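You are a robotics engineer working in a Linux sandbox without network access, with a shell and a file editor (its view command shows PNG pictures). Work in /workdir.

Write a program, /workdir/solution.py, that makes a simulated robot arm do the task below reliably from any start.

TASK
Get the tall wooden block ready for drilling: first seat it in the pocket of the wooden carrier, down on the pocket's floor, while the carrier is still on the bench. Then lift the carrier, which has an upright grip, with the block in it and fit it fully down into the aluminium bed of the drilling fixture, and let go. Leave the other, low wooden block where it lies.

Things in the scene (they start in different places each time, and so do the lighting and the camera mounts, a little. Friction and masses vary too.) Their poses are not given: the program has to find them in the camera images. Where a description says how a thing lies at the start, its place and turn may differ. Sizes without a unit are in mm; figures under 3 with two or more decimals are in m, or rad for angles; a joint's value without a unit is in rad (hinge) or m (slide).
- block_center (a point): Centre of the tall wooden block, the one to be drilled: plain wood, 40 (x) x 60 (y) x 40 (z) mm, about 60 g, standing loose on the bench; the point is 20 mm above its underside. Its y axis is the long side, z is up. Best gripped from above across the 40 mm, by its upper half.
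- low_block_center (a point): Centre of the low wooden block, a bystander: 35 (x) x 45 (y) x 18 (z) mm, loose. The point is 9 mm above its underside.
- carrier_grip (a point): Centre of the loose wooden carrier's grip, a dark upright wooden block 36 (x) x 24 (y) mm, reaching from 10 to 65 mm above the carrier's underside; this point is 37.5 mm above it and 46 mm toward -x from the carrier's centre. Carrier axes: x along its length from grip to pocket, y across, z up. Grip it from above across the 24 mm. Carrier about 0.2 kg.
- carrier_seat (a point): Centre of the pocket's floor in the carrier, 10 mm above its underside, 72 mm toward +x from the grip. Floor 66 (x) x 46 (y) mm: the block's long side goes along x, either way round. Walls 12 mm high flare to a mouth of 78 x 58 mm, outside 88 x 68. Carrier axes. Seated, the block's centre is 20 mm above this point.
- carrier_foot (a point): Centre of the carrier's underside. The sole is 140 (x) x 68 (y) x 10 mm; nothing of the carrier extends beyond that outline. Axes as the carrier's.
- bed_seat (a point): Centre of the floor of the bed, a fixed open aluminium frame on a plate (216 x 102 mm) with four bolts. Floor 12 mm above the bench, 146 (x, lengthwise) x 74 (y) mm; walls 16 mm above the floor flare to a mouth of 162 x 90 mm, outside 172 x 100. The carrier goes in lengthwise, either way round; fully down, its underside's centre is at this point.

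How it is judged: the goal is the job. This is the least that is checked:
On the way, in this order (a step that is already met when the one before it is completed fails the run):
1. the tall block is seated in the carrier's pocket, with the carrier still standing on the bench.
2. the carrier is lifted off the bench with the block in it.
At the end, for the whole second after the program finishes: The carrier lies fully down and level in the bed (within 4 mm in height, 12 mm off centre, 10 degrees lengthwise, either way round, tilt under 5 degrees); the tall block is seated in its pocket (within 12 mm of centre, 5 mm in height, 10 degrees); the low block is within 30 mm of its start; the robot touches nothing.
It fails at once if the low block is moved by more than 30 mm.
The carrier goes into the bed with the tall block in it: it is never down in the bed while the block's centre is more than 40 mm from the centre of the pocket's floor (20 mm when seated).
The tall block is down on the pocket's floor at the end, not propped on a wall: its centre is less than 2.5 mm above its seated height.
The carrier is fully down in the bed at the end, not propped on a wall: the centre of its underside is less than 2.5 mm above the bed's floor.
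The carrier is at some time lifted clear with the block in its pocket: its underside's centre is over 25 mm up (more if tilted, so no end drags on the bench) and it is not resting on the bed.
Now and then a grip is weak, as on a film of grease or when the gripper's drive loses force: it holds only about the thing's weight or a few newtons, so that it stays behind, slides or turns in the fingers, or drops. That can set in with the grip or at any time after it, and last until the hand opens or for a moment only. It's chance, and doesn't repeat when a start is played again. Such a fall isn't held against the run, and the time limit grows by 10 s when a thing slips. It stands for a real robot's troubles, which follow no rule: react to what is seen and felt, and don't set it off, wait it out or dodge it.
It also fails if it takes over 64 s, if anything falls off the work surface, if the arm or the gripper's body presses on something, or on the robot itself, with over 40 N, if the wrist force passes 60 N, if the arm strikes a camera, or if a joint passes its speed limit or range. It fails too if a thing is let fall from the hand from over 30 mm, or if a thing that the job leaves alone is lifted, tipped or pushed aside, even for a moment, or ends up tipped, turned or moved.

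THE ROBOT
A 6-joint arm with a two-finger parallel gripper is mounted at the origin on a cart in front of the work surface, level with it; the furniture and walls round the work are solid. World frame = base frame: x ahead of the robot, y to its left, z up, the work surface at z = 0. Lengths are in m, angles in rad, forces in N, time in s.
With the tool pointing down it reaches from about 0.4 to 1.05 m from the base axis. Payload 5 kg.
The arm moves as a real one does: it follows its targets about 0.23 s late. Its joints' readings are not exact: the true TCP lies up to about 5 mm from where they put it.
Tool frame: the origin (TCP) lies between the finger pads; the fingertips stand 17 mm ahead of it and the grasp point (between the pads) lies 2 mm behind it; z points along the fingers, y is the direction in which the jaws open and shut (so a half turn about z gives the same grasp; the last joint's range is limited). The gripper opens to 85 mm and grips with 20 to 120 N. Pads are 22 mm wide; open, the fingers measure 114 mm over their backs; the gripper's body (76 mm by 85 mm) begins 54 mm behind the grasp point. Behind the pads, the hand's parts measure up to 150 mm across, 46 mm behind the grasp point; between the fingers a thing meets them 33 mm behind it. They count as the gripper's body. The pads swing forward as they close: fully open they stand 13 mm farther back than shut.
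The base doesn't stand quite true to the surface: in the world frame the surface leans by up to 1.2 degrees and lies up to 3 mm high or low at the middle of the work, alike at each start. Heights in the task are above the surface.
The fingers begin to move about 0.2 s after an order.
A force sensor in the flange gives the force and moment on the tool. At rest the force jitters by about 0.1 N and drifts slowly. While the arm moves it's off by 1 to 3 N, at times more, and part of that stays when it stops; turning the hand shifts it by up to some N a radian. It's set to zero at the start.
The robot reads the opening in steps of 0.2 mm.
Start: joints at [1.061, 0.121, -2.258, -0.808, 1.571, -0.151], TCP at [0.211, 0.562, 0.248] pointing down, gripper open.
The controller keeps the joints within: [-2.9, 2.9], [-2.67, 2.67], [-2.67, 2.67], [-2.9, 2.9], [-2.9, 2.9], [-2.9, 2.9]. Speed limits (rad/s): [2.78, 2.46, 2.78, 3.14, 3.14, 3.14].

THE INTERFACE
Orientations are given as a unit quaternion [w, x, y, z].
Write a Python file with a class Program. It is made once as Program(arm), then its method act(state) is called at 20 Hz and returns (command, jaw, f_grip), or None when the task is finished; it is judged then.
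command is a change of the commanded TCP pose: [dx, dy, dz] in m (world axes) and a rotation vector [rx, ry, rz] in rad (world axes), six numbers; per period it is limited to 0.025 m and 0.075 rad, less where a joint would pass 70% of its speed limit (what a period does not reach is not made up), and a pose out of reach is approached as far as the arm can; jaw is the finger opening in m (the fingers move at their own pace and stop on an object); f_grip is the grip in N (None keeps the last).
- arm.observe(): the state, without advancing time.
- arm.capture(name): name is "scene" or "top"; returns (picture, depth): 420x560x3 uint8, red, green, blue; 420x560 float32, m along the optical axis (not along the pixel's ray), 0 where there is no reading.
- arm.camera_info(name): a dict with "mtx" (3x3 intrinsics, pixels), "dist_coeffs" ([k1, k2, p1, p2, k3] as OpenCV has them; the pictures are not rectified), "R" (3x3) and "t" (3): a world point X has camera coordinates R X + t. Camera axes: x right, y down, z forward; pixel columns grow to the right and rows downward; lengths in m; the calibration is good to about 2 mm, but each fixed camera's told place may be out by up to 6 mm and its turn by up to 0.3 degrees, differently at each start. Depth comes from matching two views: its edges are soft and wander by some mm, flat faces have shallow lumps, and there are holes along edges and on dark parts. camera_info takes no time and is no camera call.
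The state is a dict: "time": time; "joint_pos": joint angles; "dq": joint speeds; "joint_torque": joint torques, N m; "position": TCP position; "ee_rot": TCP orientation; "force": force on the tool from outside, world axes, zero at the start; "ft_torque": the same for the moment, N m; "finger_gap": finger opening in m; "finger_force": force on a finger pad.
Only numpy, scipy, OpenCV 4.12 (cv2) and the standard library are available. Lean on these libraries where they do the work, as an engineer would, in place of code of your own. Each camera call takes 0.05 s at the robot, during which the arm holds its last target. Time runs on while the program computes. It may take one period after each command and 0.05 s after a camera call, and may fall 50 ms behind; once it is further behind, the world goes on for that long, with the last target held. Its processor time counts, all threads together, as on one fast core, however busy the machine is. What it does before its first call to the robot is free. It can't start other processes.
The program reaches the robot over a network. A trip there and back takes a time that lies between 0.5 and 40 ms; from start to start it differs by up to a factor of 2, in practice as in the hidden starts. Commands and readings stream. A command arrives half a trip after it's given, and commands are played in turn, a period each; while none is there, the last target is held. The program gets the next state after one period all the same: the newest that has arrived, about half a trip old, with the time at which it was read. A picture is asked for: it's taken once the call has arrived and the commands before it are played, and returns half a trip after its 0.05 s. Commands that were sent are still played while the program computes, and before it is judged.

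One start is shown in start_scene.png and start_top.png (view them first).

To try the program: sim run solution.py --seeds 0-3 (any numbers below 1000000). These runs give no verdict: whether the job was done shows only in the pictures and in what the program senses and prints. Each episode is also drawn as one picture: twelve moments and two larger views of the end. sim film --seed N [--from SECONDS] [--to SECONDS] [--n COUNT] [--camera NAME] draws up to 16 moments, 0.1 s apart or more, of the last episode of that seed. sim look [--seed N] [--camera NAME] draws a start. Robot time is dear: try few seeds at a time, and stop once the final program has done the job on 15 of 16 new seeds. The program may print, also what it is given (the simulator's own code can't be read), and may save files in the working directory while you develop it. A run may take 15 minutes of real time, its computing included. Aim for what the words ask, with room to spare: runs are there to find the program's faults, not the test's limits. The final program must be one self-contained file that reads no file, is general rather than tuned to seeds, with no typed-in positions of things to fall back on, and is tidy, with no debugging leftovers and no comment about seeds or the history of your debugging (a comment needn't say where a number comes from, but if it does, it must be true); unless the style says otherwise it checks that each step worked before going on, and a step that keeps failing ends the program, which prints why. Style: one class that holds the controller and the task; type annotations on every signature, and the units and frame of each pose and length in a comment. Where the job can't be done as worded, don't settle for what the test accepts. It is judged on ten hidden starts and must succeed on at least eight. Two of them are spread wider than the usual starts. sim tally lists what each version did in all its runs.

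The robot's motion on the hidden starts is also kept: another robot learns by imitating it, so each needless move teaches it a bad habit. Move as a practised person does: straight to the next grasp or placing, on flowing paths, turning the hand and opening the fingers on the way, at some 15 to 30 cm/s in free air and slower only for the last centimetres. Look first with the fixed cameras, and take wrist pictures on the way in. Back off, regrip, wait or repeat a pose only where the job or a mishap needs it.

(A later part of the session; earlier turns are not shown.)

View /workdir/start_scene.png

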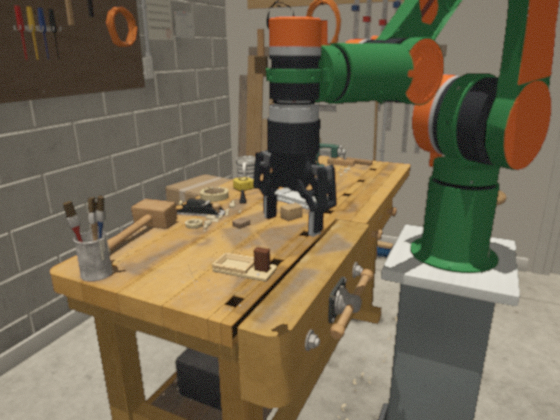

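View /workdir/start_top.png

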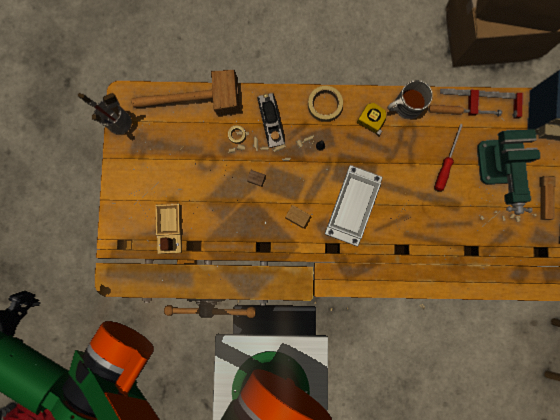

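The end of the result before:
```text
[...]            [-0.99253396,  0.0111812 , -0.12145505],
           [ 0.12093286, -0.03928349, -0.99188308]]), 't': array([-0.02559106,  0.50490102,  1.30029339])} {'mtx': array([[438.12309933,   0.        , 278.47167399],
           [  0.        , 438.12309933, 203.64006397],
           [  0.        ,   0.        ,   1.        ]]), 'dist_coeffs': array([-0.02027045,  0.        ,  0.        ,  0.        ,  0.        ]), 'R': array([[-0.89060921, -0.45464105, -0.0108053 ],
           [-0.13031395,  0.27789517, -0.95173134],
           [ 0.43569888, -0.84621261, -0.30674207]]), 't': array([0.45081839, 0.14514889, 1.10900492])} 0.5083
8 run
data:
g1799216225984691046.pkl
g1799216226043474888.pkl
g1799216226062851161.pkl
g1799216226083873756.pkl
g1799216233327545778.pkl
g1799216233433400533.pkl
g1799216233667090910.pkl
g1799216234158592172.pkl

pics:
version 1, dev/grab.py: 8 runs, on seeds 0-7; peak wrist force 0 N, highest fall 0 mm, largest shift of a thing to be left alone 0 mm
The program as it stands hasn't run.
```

```bash
cd /workdir; cat > dev/viz.py <<'E'
import numpy as np, pickle, glob, cv2
def cloud(dep,info):
    v,u=np.mgrid[:420,:560]
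    n=cv2.undistortPoints(np.stack([u,v],-1).reshape(-1,1,2).astype(np.float32),info['mtx'],info['dist_coeffs']).reshape(420,560,2)
    c=np.dstack([n*dep[...,None],dep])
    return (c-info['t'])@info['R']
if __name__=='__main__':
  rows=[]
  for f in sorted(glob.glob('data/g*.pkl')):
    d=pickle.load(open(f,'rb'))
    im,dep=d['top'][0]
    P=cloud(dep,d['top_info'])
    z=np.clip((P[...,2]+.01)/.08*255,0,255).astype(np.uint8)
    z=cv2.applyColorMap(z,cv2.COLORMAP_TURBO); z[dep==0]=0
    sl=np.s_[110:290,110:440]
    rows.append(cv2.resize(np.hstack([im[sl][...,::-1],z[sl]]),None,fx=2.4,fy=2.4,interpolation=cv2.INTER_NEAREST))
  cv2.imwrite('dev/a.png',np.vstack(rows[:4]));cv2.imwrite('dev/b.png',np.vstack(rows[4:8]))
E
python3 dev/viz.py
```

View /workdir/dev/a.png

View /workdir/dev/b.png

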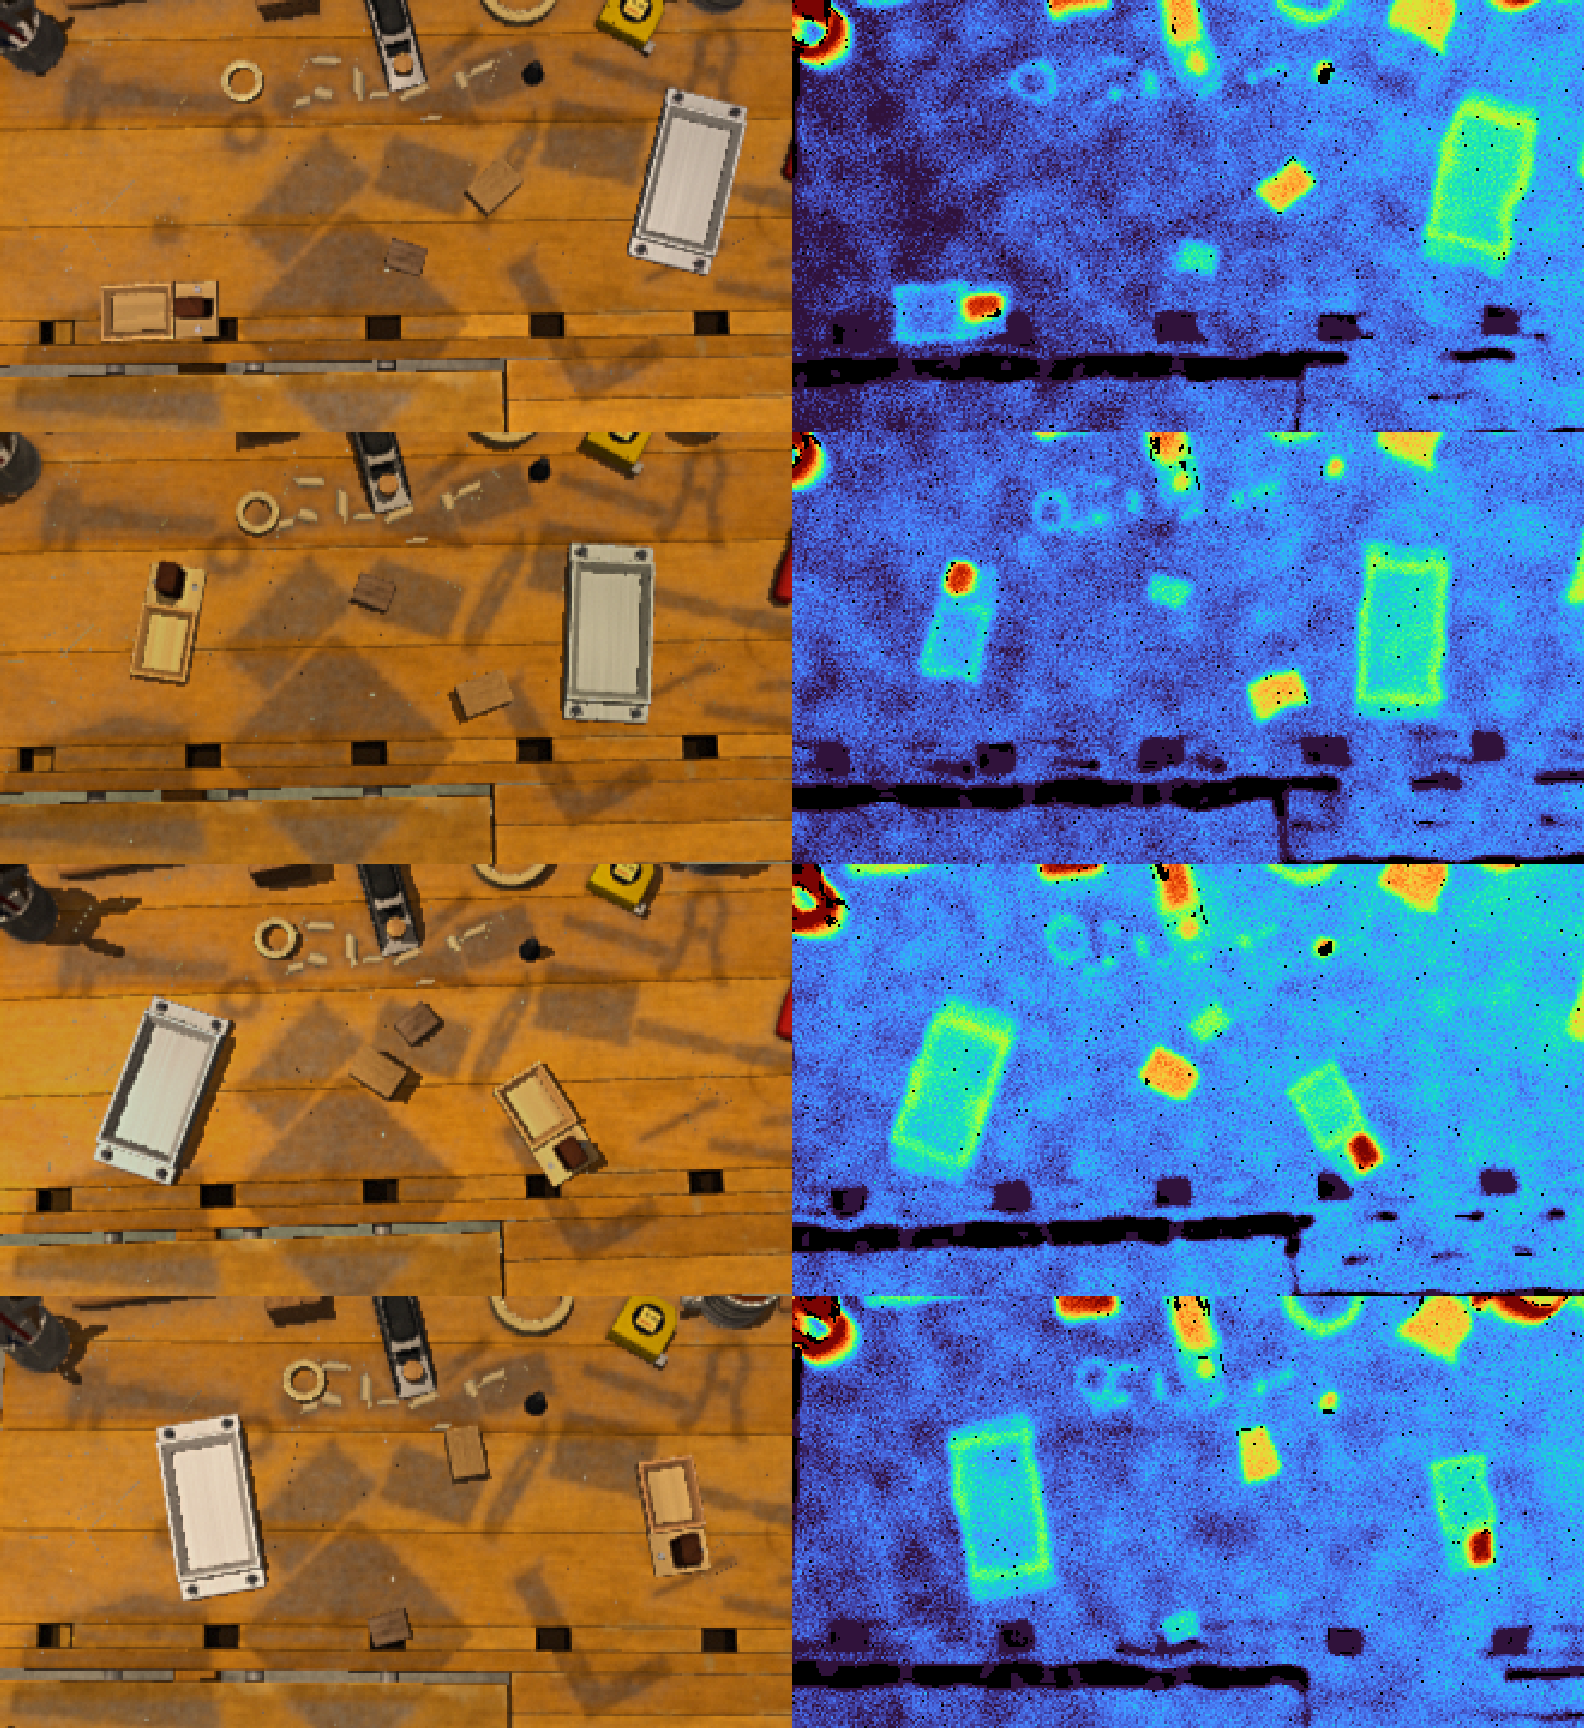

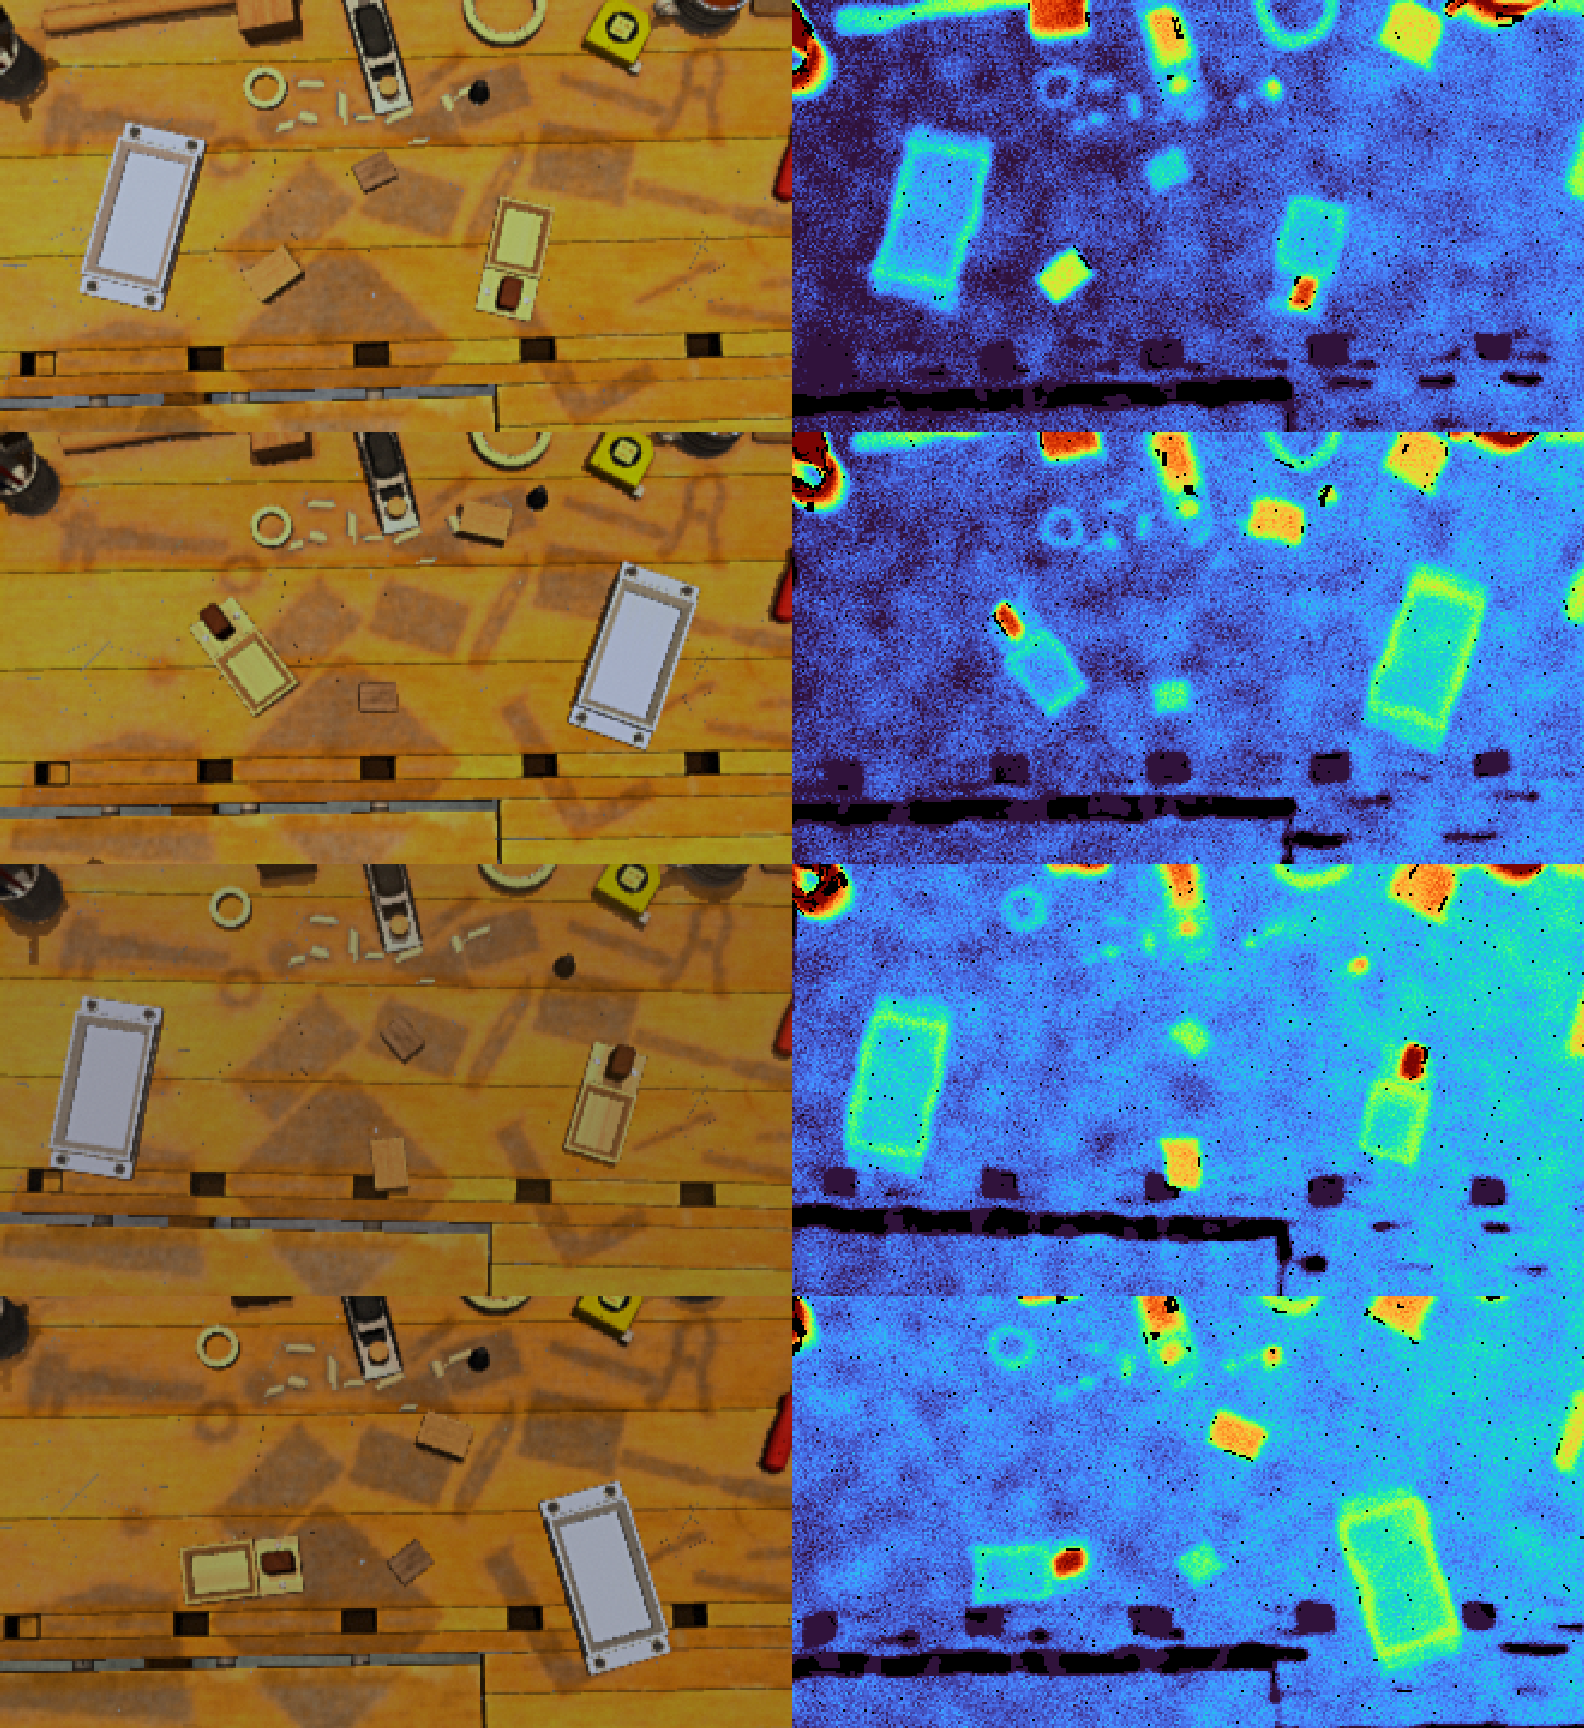

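```bash
cd /workdir; cat > dev/v2.py <<'E'
import sys; sys.path.insert(0,'dev')
from viz import *
fs=sorted(glob.glob('data/g*.pkl'))
for f in fs:
    d=pickle.load(open(f,'rb'))
    D=np.array([c[1] for c in d['top']]); I=np.array([c[0] for c in d['top']]).astype(float)
    sl=np.s_[160:235,120:430]
    ok=(D>0).all(0)
    P=cloud(D.mean(0),d['top_info'])[sl][ok[sl]]
    m=np.abs(P[:,2])<.015
    for _ in range(5):
        A=np.c_[P[:,0]-.6,P[:,1],np.ones(len(P))]; c=np.linalg.lstsq(A[m],P[m,2],rcond=None)[0]; r=P[:,2]-A@c; m=np.abs(r)<.005
    print('temporal depth sd',np.median(D.std(0,ddof=1)[sl])*1e3,'img',I.std(0,ddof=1)[sl].mean(),'plane',c.round(4),r[m].std()*1e3, 'blurred diff',cv2.GaussianBlur((D[0]-D[1])*ok,(0,0),3)[sl].std()*1e3, 'cam',-d['top_info']['R'].T@d['top_info']['t'])
    P=cloud(d['scene'][0][1],d['scene_info']).reshape(-1,3); P=P[(P[:,0]>.45)&(P[:,0]<.75)&(abs(P[:,1])<.45)]
    m=np.abs(P[:,2])<.015
    for _ in range(5):
        A=np.c_[P[:,0]-.6,P[:,1],np.ones(len(P))]; c=np.linalg.lstsq(A[m],P[m,2],rcond=None)[0]; r=P[:,2]-A@c; m=np.abs(r)<.005
    print('   scene plane',c.round(4),r[m].std()*1e3,-d['scene_info']['R'].T@d['scene_info']['t'])
rows=[]
for f in fs[:4]:
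    d=pickle.load(open(f,'rb'))
    im,dep=d['scene'][0]
    P=cloud(dep,d['scene_info'])
    z=np.clip((P[...,2]+.01)/.08*255,0,255).astype(np.uint8)
    z=cv2.applyColorMap(z,cv2.COLORMAP_TURBO); z[dep==0]=0
    sl=np.s_[160:300,150:390]
    rows.append(cv2.resize(np.hstack([im[sl][...,::-1],z[sl]]),None,fx=3,fy=3,interpolation=cv2.INTER_NEAREST))
cv2.imwrite('dev/a.png',np.vstack(rows))
rows=[]
for f in [fs[2],fs[6]]:
    d=pickle.load(open(f,'rb'))
    im=np.mean([c[0] for c in d['top']],0).astype(np.uint8)
    rows.append(cv2.resize(im[155:260,125:385,::-1],None,fx=7,fy=7,interpolation=cv2.INTER_NEAREST))
cv2.imwrite('dev/b.png',np.vstack(rows))
E
python3 dev/v2.py
```

View /workdir/dev/a.png

View /workdir/dev/b.png

```text
temporal depth sd 2.8839703 img 0.9785001560816895 plane [ 0.0039 -0.0163 -0.0009] 2.052131654622649 blurred diff 1.5223047 cam [0.34354141 0.00331987 1.3792941 ]
   scene plane [ 0.0117 -0.0206  0.0076] 1.9636720472242506 [-0.04403682  1.10798019  0.49913181]
temporal depth sd 2.8179727 img 1.0014683662234116 plane [ 0.0059 -0.0083  0.0007] 2.0653381420173202 blurred diff 1.4991163 cam [0.34214039 0.01097994 1.35540563]
   scene plane [ 0.0128 -0.0103 -0.0014] 2.029648568995453 [-0.03270187  1.1148645   0.4889176 ]
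temporal depth sd 2.8769634 img 0.9738905398338115 plane [ 0.0114 -0.0107  0.0061] 2.0478373099376244 blurred diff 1.3366456 cam [0.32826547 0.00380745 1.38429401]
   scene plane [ 0.0085 -0.007  -0.0067] 1.9434845689470592 [-0.05356836  1.09625265  0.49496195]
temporal depth sd 2.7893224 img 0.9710542416448881 plane [ 0.0011 -0.0112  0.0013] 2.0659550495700505 blurred diff 1.385722 cam [0.34234169 0.02172441 1.3597598 ]
   scene plane [ 0.0075 -0.0083  0.0001] 2.1127581584627313 [-0.04885976  1.09644799  0.4863906 ]
temporal depth sd 2.8264062 img 0.9681961770415666 plane [ 0.001  -0.0117 -0.0034] 2.037826524420313 blurred diff 1.5694474 cam [0.34434768 0.00914539 1.35203666]
   scene plane [ 0.0061 -0.0153  0.006 ] 2.1281284709490347 [-0.03760672  1.11892905  0.51049993]
temporal depth sd 2.9019957 img 0.9849218989072575 plane [ 0.0033 -0.0115 -0.0002] 2.151501193088055 blurred diff 1.4812319 cam [0.31861456 0.00969494 1.38190992]
   scene plane [ 0.0078 -0.0186  0.0073] 2.091005790861134 [-0.04196269  1.12412137  0.48735536]
temporal depth sd 2.9024868 img 0.9985115632077044 plane [ 0.0091 -0.0148  0.0056] 2.0840612004640917 blurred diff 1.5725373 cam [ 0.32638937 -0.00901613  1.38307581]
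   scene plane [ 0.0028 -0.014   0.0053] 1.9721113453755506 [-0.03126175  1.12462818  0.51148799]
temporal depth sd 2.7629309 img 1.0096458339117156 plane [ 0.0103 -0.0113  0.0049] 1.9945810523219913 blurred diff 1.5137509 cam [0.34347729 0.01986496 1.35202499]
   scene plane [ 0.0044 -0.0139  0.0003] 2.0818471438741675 [-0.06277427  1.10307832  0.48319244]
```

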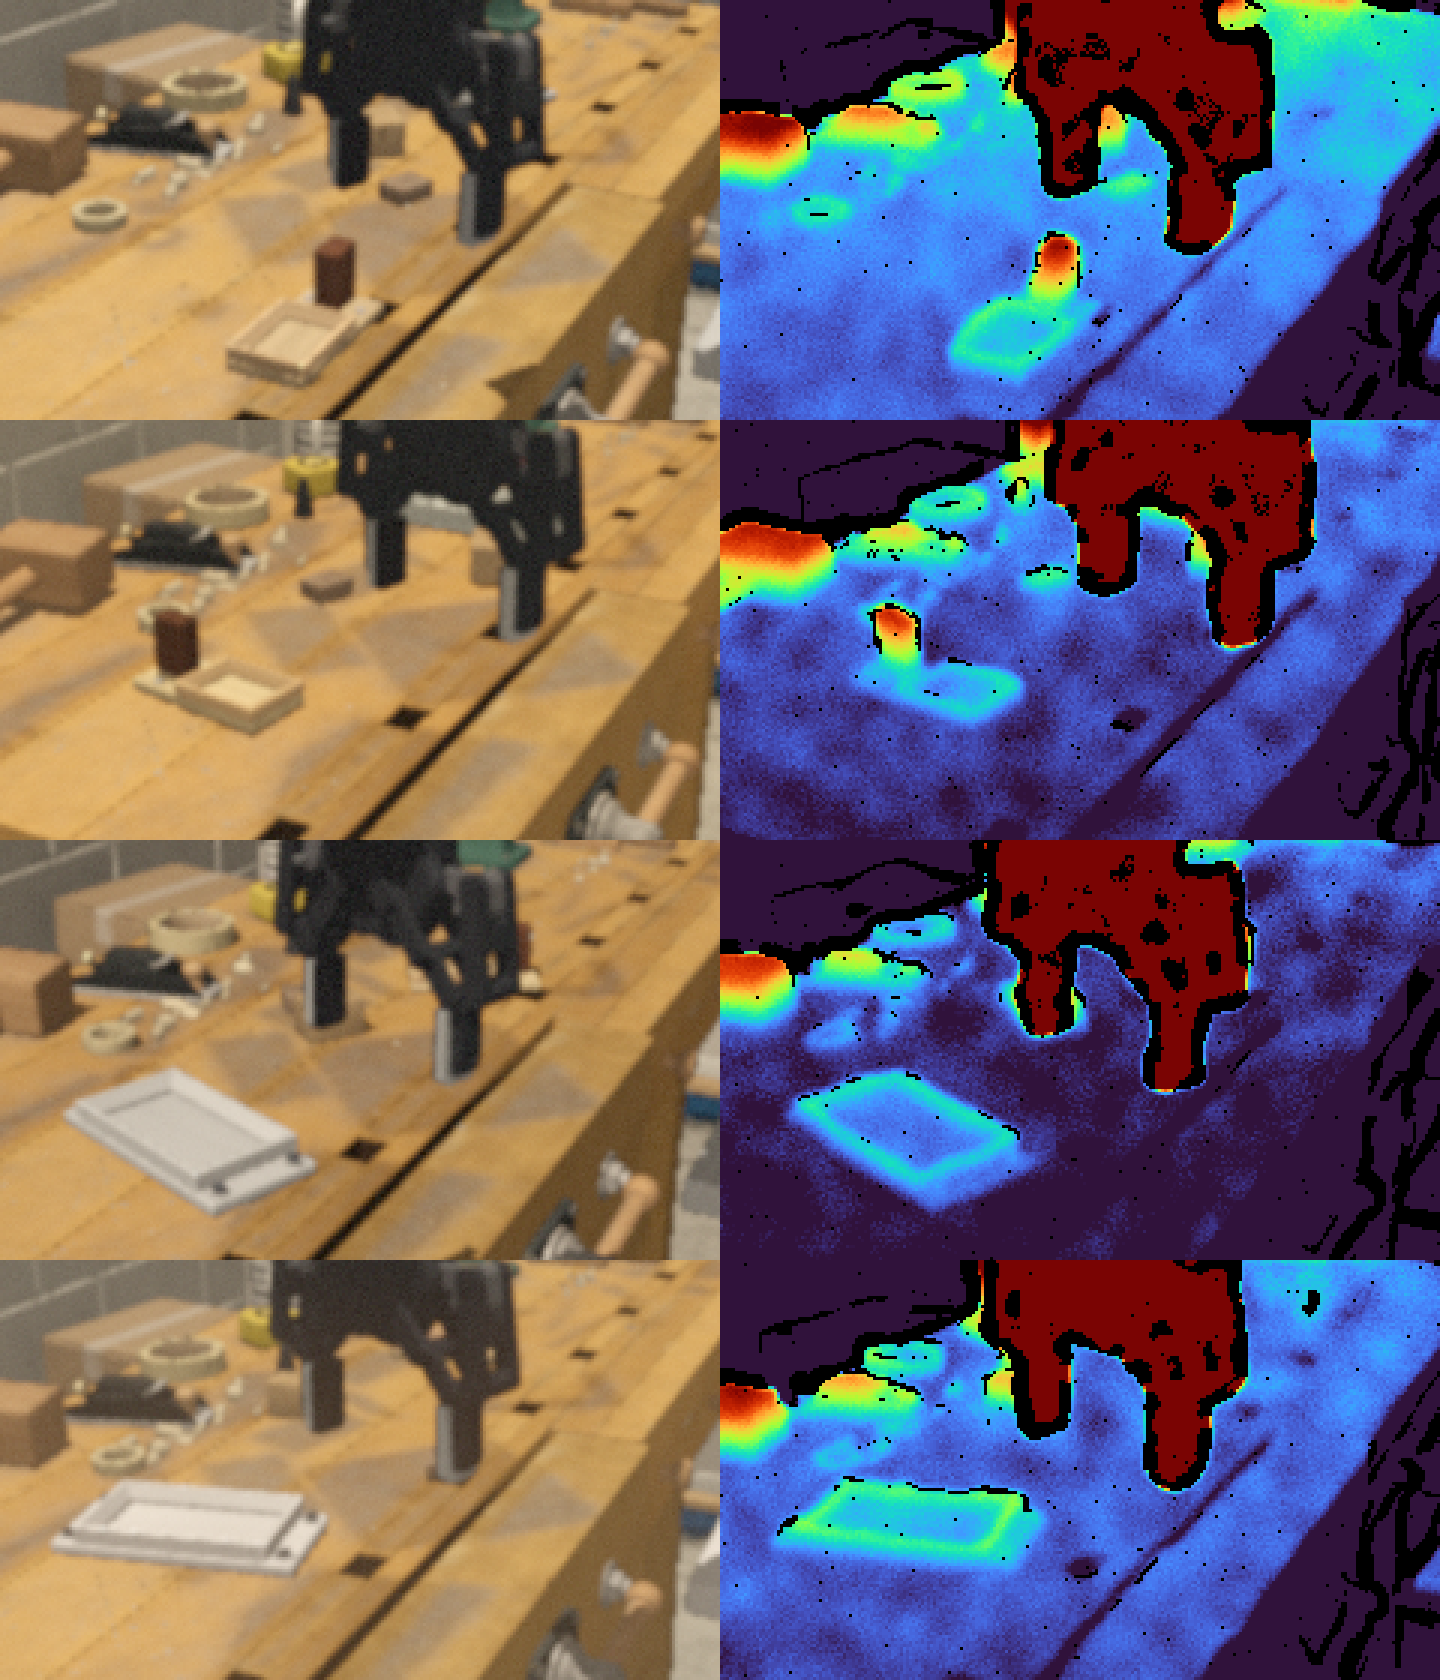

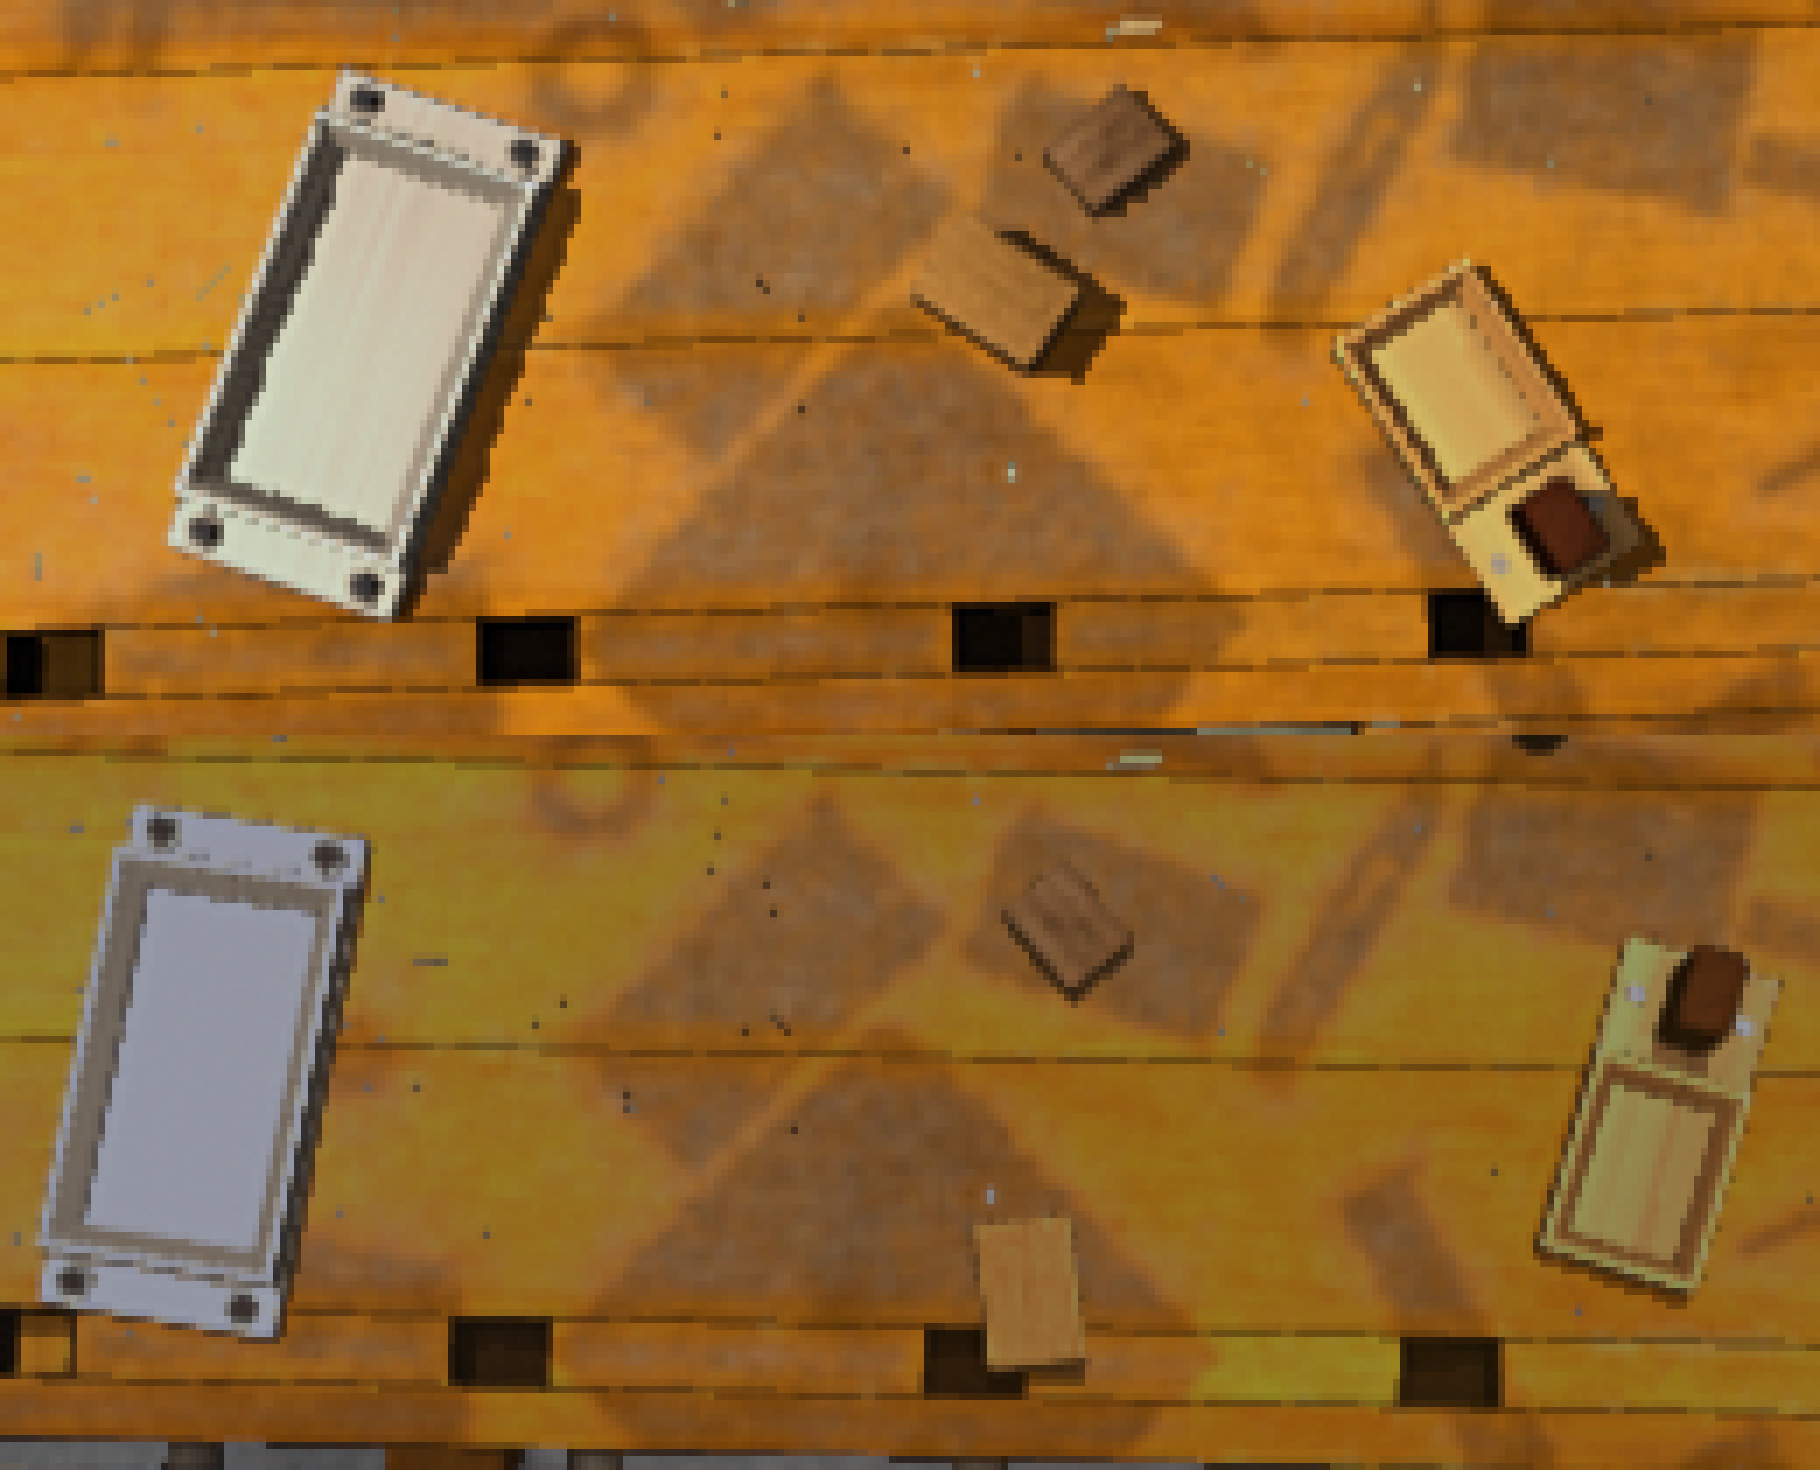

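```bash
cd /workdir; cat > dev/per0.py <<'E'
import numpy as np, cv2
from scipy.spatial.transform import Rotation as Rot
from scipy import ndimage, optimize
def rays(info):
    v,u=np.mgrid[:420,:560]
    n=cv2.undistortPoints(np.stack([u,v],-1).reshape(-1,1,2).astype(np.float32),info['mtx'],info['dist_coeffs']).reshape(420,560,2)
    return np.dstack([n,np.ones((420,560))])
def box(x,y,a,b,cx=0): return (abs(x-cx)<=a/2)&(abs(y)<=b/2)
def tray(x,y,fl,out,z0,h,fla):
    d=np.maximum(abs(x)-fl[0]/2,abs(y)-fl[1]/2)
    return box(x,y,*out)*(z0+h*np.clip(d/fla,0,1))
H={'block':lambda x,y: box(x,y,.06,.04)*.04,
   'low':lambda x,y: box(x,y,.045,.035)*.018,
   'carrier':lambda x,y: np.maximum.reduce([box(x,y,.14,.068)*.01,box(x,y,.036,.024,-.046)*.065,tray(x-.026,y,(.066,.046),(.088,.068),.01,.012,.006)]),
   'bed':lambda x,y: np.maximum(box(x,y,.216,.102)*.012,tray(x,y,(.146,.074),(.172,.1),.012,.016,.008))}
SZ={'block':(.06,.04),'low':(.045,.035),'carrier':(.14,.068),'bed':(.216,.102)}
G=.004; X0,Y0,NX,NY=.3,-.6,165,300
def templates():
    T={}
    for k in H:
        r=int(np.hypot(*SZ[k])/2/G)+4
        x,y=np.mgrid[-4*r-1.5:4*r+2,-4*r-1.5:4*r+2]*G/4
        T[k]=[]
        for a in np.radians(np.arange(0,360 if k=='carrier' else 180,7.5)):
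            u,v=np.cos(a)*x+np.sin(a)*y,-np.sin(a)*x+np.cos(a)*y
            h=cv2.GaussianBlur(cv2.resize(H[k](u,v).astype(np.float32),(2*r+1,)*2,interpolation=cv2.INTER_AREA),(0,0),.9)
            m=cv2.resize(box(u,v,SZ[k][0]+.024,SZ[k][1]+.024).astype(np.float32),(2*r+1,)*2,interpolation=cv2.INTER_AREA)
            T[k].append((a,h,m))
    return T
def detect(deps,info,T,ry):
    D=np.array(deps); n=(D>0).sum(0); dep=D.sum(0)/np.maximum(n,1)
    P=((ry*dep[...,None]-info['t'])@info['R'])[n>=len(D)/2]
    P=P[(P[:,0]>X0)&(P[:,0]<X0+NX*G)&(abs(P[:,1])<-Y0)]
    Q=P[::7]; m=abs(Q[:,2])<.015; A=np.c_[Q[:,:2],np.ones(len(Q))]
    for _ in range(5):
        c=np.linalg.lstsq(A[m],Q[m,2],rcond=None)[0]; m=abs(Q[:,2]-A@c)<.005
    h=P[:,2]-P[:,:2]@c[:2]-c[2]
    i=((P[:,0]-X0)/G).astype(int)*NY+((P[:,1]-Y0)/G).astype(int)
    cnt=np.bincount(i,minlength=NX*NY).reshape(NX,NY); s=np.bincount(i,np.clip(h,-.002,.12),NX*NY).reshape(NX,NY)
    hm=(s/np.maximum(cnt,1)).astype(np.float32)
    idx=ndimage.distance_transform_edt(cnt==0,return_distances=False,return_indices=True)
    hm=hm[tuple(idx)]
    out={}
    for k in T:
        best=[]
        acc=None
        for a,t,m in T[k]:
            S=(cv2.filter2D(hm*hm,-1,m)-2*cv2.filter2D(hm,-1,t*m)+(t*t*m).sum())/(t*t*m).sum()
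            if acc is None: acc=S;ang=np.zeros_like(S)
            else: ang[S<acc]=a; acc=np.minimum(acc,S)
        for _ in range(2):
            i,j=np.unravel_index(acc.argmin(),acc.shape)
            best.append((X0+(i+.5)*G,Y0+(j+.5)*G,ang[i,j],acc[i,j])); acc[max(i-12,0):i+12,max(j-12,0):j+12]=9
        out[k]=np.array(best)
    return out,c,hm
E
cat > dev/t0.py <<'E'
import sys; sys.path.insert(0,'dev')
from per0 import *
import pickle,glob,time
cv2.setNumThreads(1)
T=templates(); np.set_printoptions(precision=3,suppress=True)
for f in sorted(glob.glob('data/g*.pkl')):
    d=pickle.load(open(f,'rb')); ry=rays(d['top_info']); t=time.process_time()
    o,c,hm=detect([c[1] for c in d['top']],d['top_info'],T,ry)
    print(time.process_time()-t)
    for k in o: print('  ',k,o[k][0],o[k][1])
cv2.imwrite('dev/a.png',cv2.resize(cv2.applyColorMap(np.clip(hm/.08*255,0,255).astype(np.uint8),cv2.COLORMAP_TURBO)[::-1,::-1],None,fx=4,fy=4,interpolation=0))
E
OMP_NUM_THREADS=1 python3 dev/t0.py
```

```text
0.478418224
   block [ 0.566 -0.114  2.356  0.059] [ 0.838 -0.598  0.     0.192]
   low [ 0.482 -0.006  1.309  0.037] [0.438 0.35  1.571 0.298]
   carrier [0.418 0.298 1.702 0.112] [ 0.602 -0.126  5.89   0.4  ]
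   bed [ 0.574 -0.354  2.88   0.078] [ 0.522 -0.338  2.88   0.419]
0.47563745300000004
   block [ 0.462 -0.102  1.963  0.042] [0.602 0.274 2.749 0.242]
   low [0.586 0.026 1.309 0.058] [0.514 0.31  2.88  0.322]
   carrier [0.558 0.278 3.011 0.079] [0.65  0.278 0.131 0.328]
   bed [ 0.534 -0.254  3.011  0.065] [ 0.582 -0.262  3.011  0.36 ]
0.47615149300000015
   block [0.546 0.03  1.047 0.081] [ 0.446 -0.198  0.393  0.222]
   low [ 0.61  -0.022  2.225  0.058] [ 0.514 -0.134  0.393  0.395]
   carrier [ 0.482 -0.174  0.524  0.076] [ 0.414 -0.234  4.058  0.368]
   bed [0.538 0.298 2.749 0.092] [0.486 0.314 2.88  0.401]
0.4832653359999999
   block [ 0.626 -0.062  0.262  0.042] [ 0.514 -0.33   0.     0.207]
   low [0.418 0.03  1.833 0.118] [0.694 0.122 1.963 0.28 ]
   carrier [ 0.554 -0.318  0.131  0.068] [ 0.462 -0.326  3.142  0.319]
   bed [0.562 0.25  0.131 0.081] [0.51  0.238 0.262 0.371]
0.4773772530000002
   block [0.49  0.146 2.356 0.04 ] [ 0.462 -0.138  2.749  0.205]
   low [0.614 0.022 2.094 0.101] [ 0.806 -0.534  1.44   0.32 ]
   carrier [ 0.502 -0.146  6.021  0.051] [ 0.418 -0.118  2.749  0.343]
   bed [0.57  0.306 2.88  0.063] [0.518 0.318 2.88  0.391]
0.47925093399999996
   block [ 0.702 -0.11   1.309  0.149] [0.578 0.218 0.916 0.256]
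   low [0.486 0.026 1.571 0.095] [0.482 0.17  2.356 0.324]
   carrier [0.542 0.194 3.796 0.09 ] [0.618 0.238 0.393 0.298]
   bed [ 0.534 -0.29   2.749  0.053] [ 0.482 -0.27   2.749  0.362]
0.48096732499999995
   block [0.426 0.002 0.131 0.029] [ 0.55  -0.274  0.     0.245]
   low [ 0.586 -0.006  0.654  0.066] [ 0.458 -0.27   2.88   0.338]
   carrier [ 0.51  -0.262  2.88   0.084] [ 0.598 -0.278  6.152  0.306]
   bed [0.514 0.358 3.011 0.074] [0.562 0.35  3.011 0.364]
0.4826317549999999
   block [ 0.622 -0.074  1.178  0.051] [0.47  0.13  1.571 0.221]
   low [ 0.466 -0.03   2.225  0.032] [ 0.722 -0.118  1.833  0.353]
   carrier [0.466 0.17  1.702 0.065] [0.47  0.078 4.712 0.358]
   bed [ 0.45  -0.266  0.262  0.063] [ 0.498 -0.254  0.262  0.397]
```

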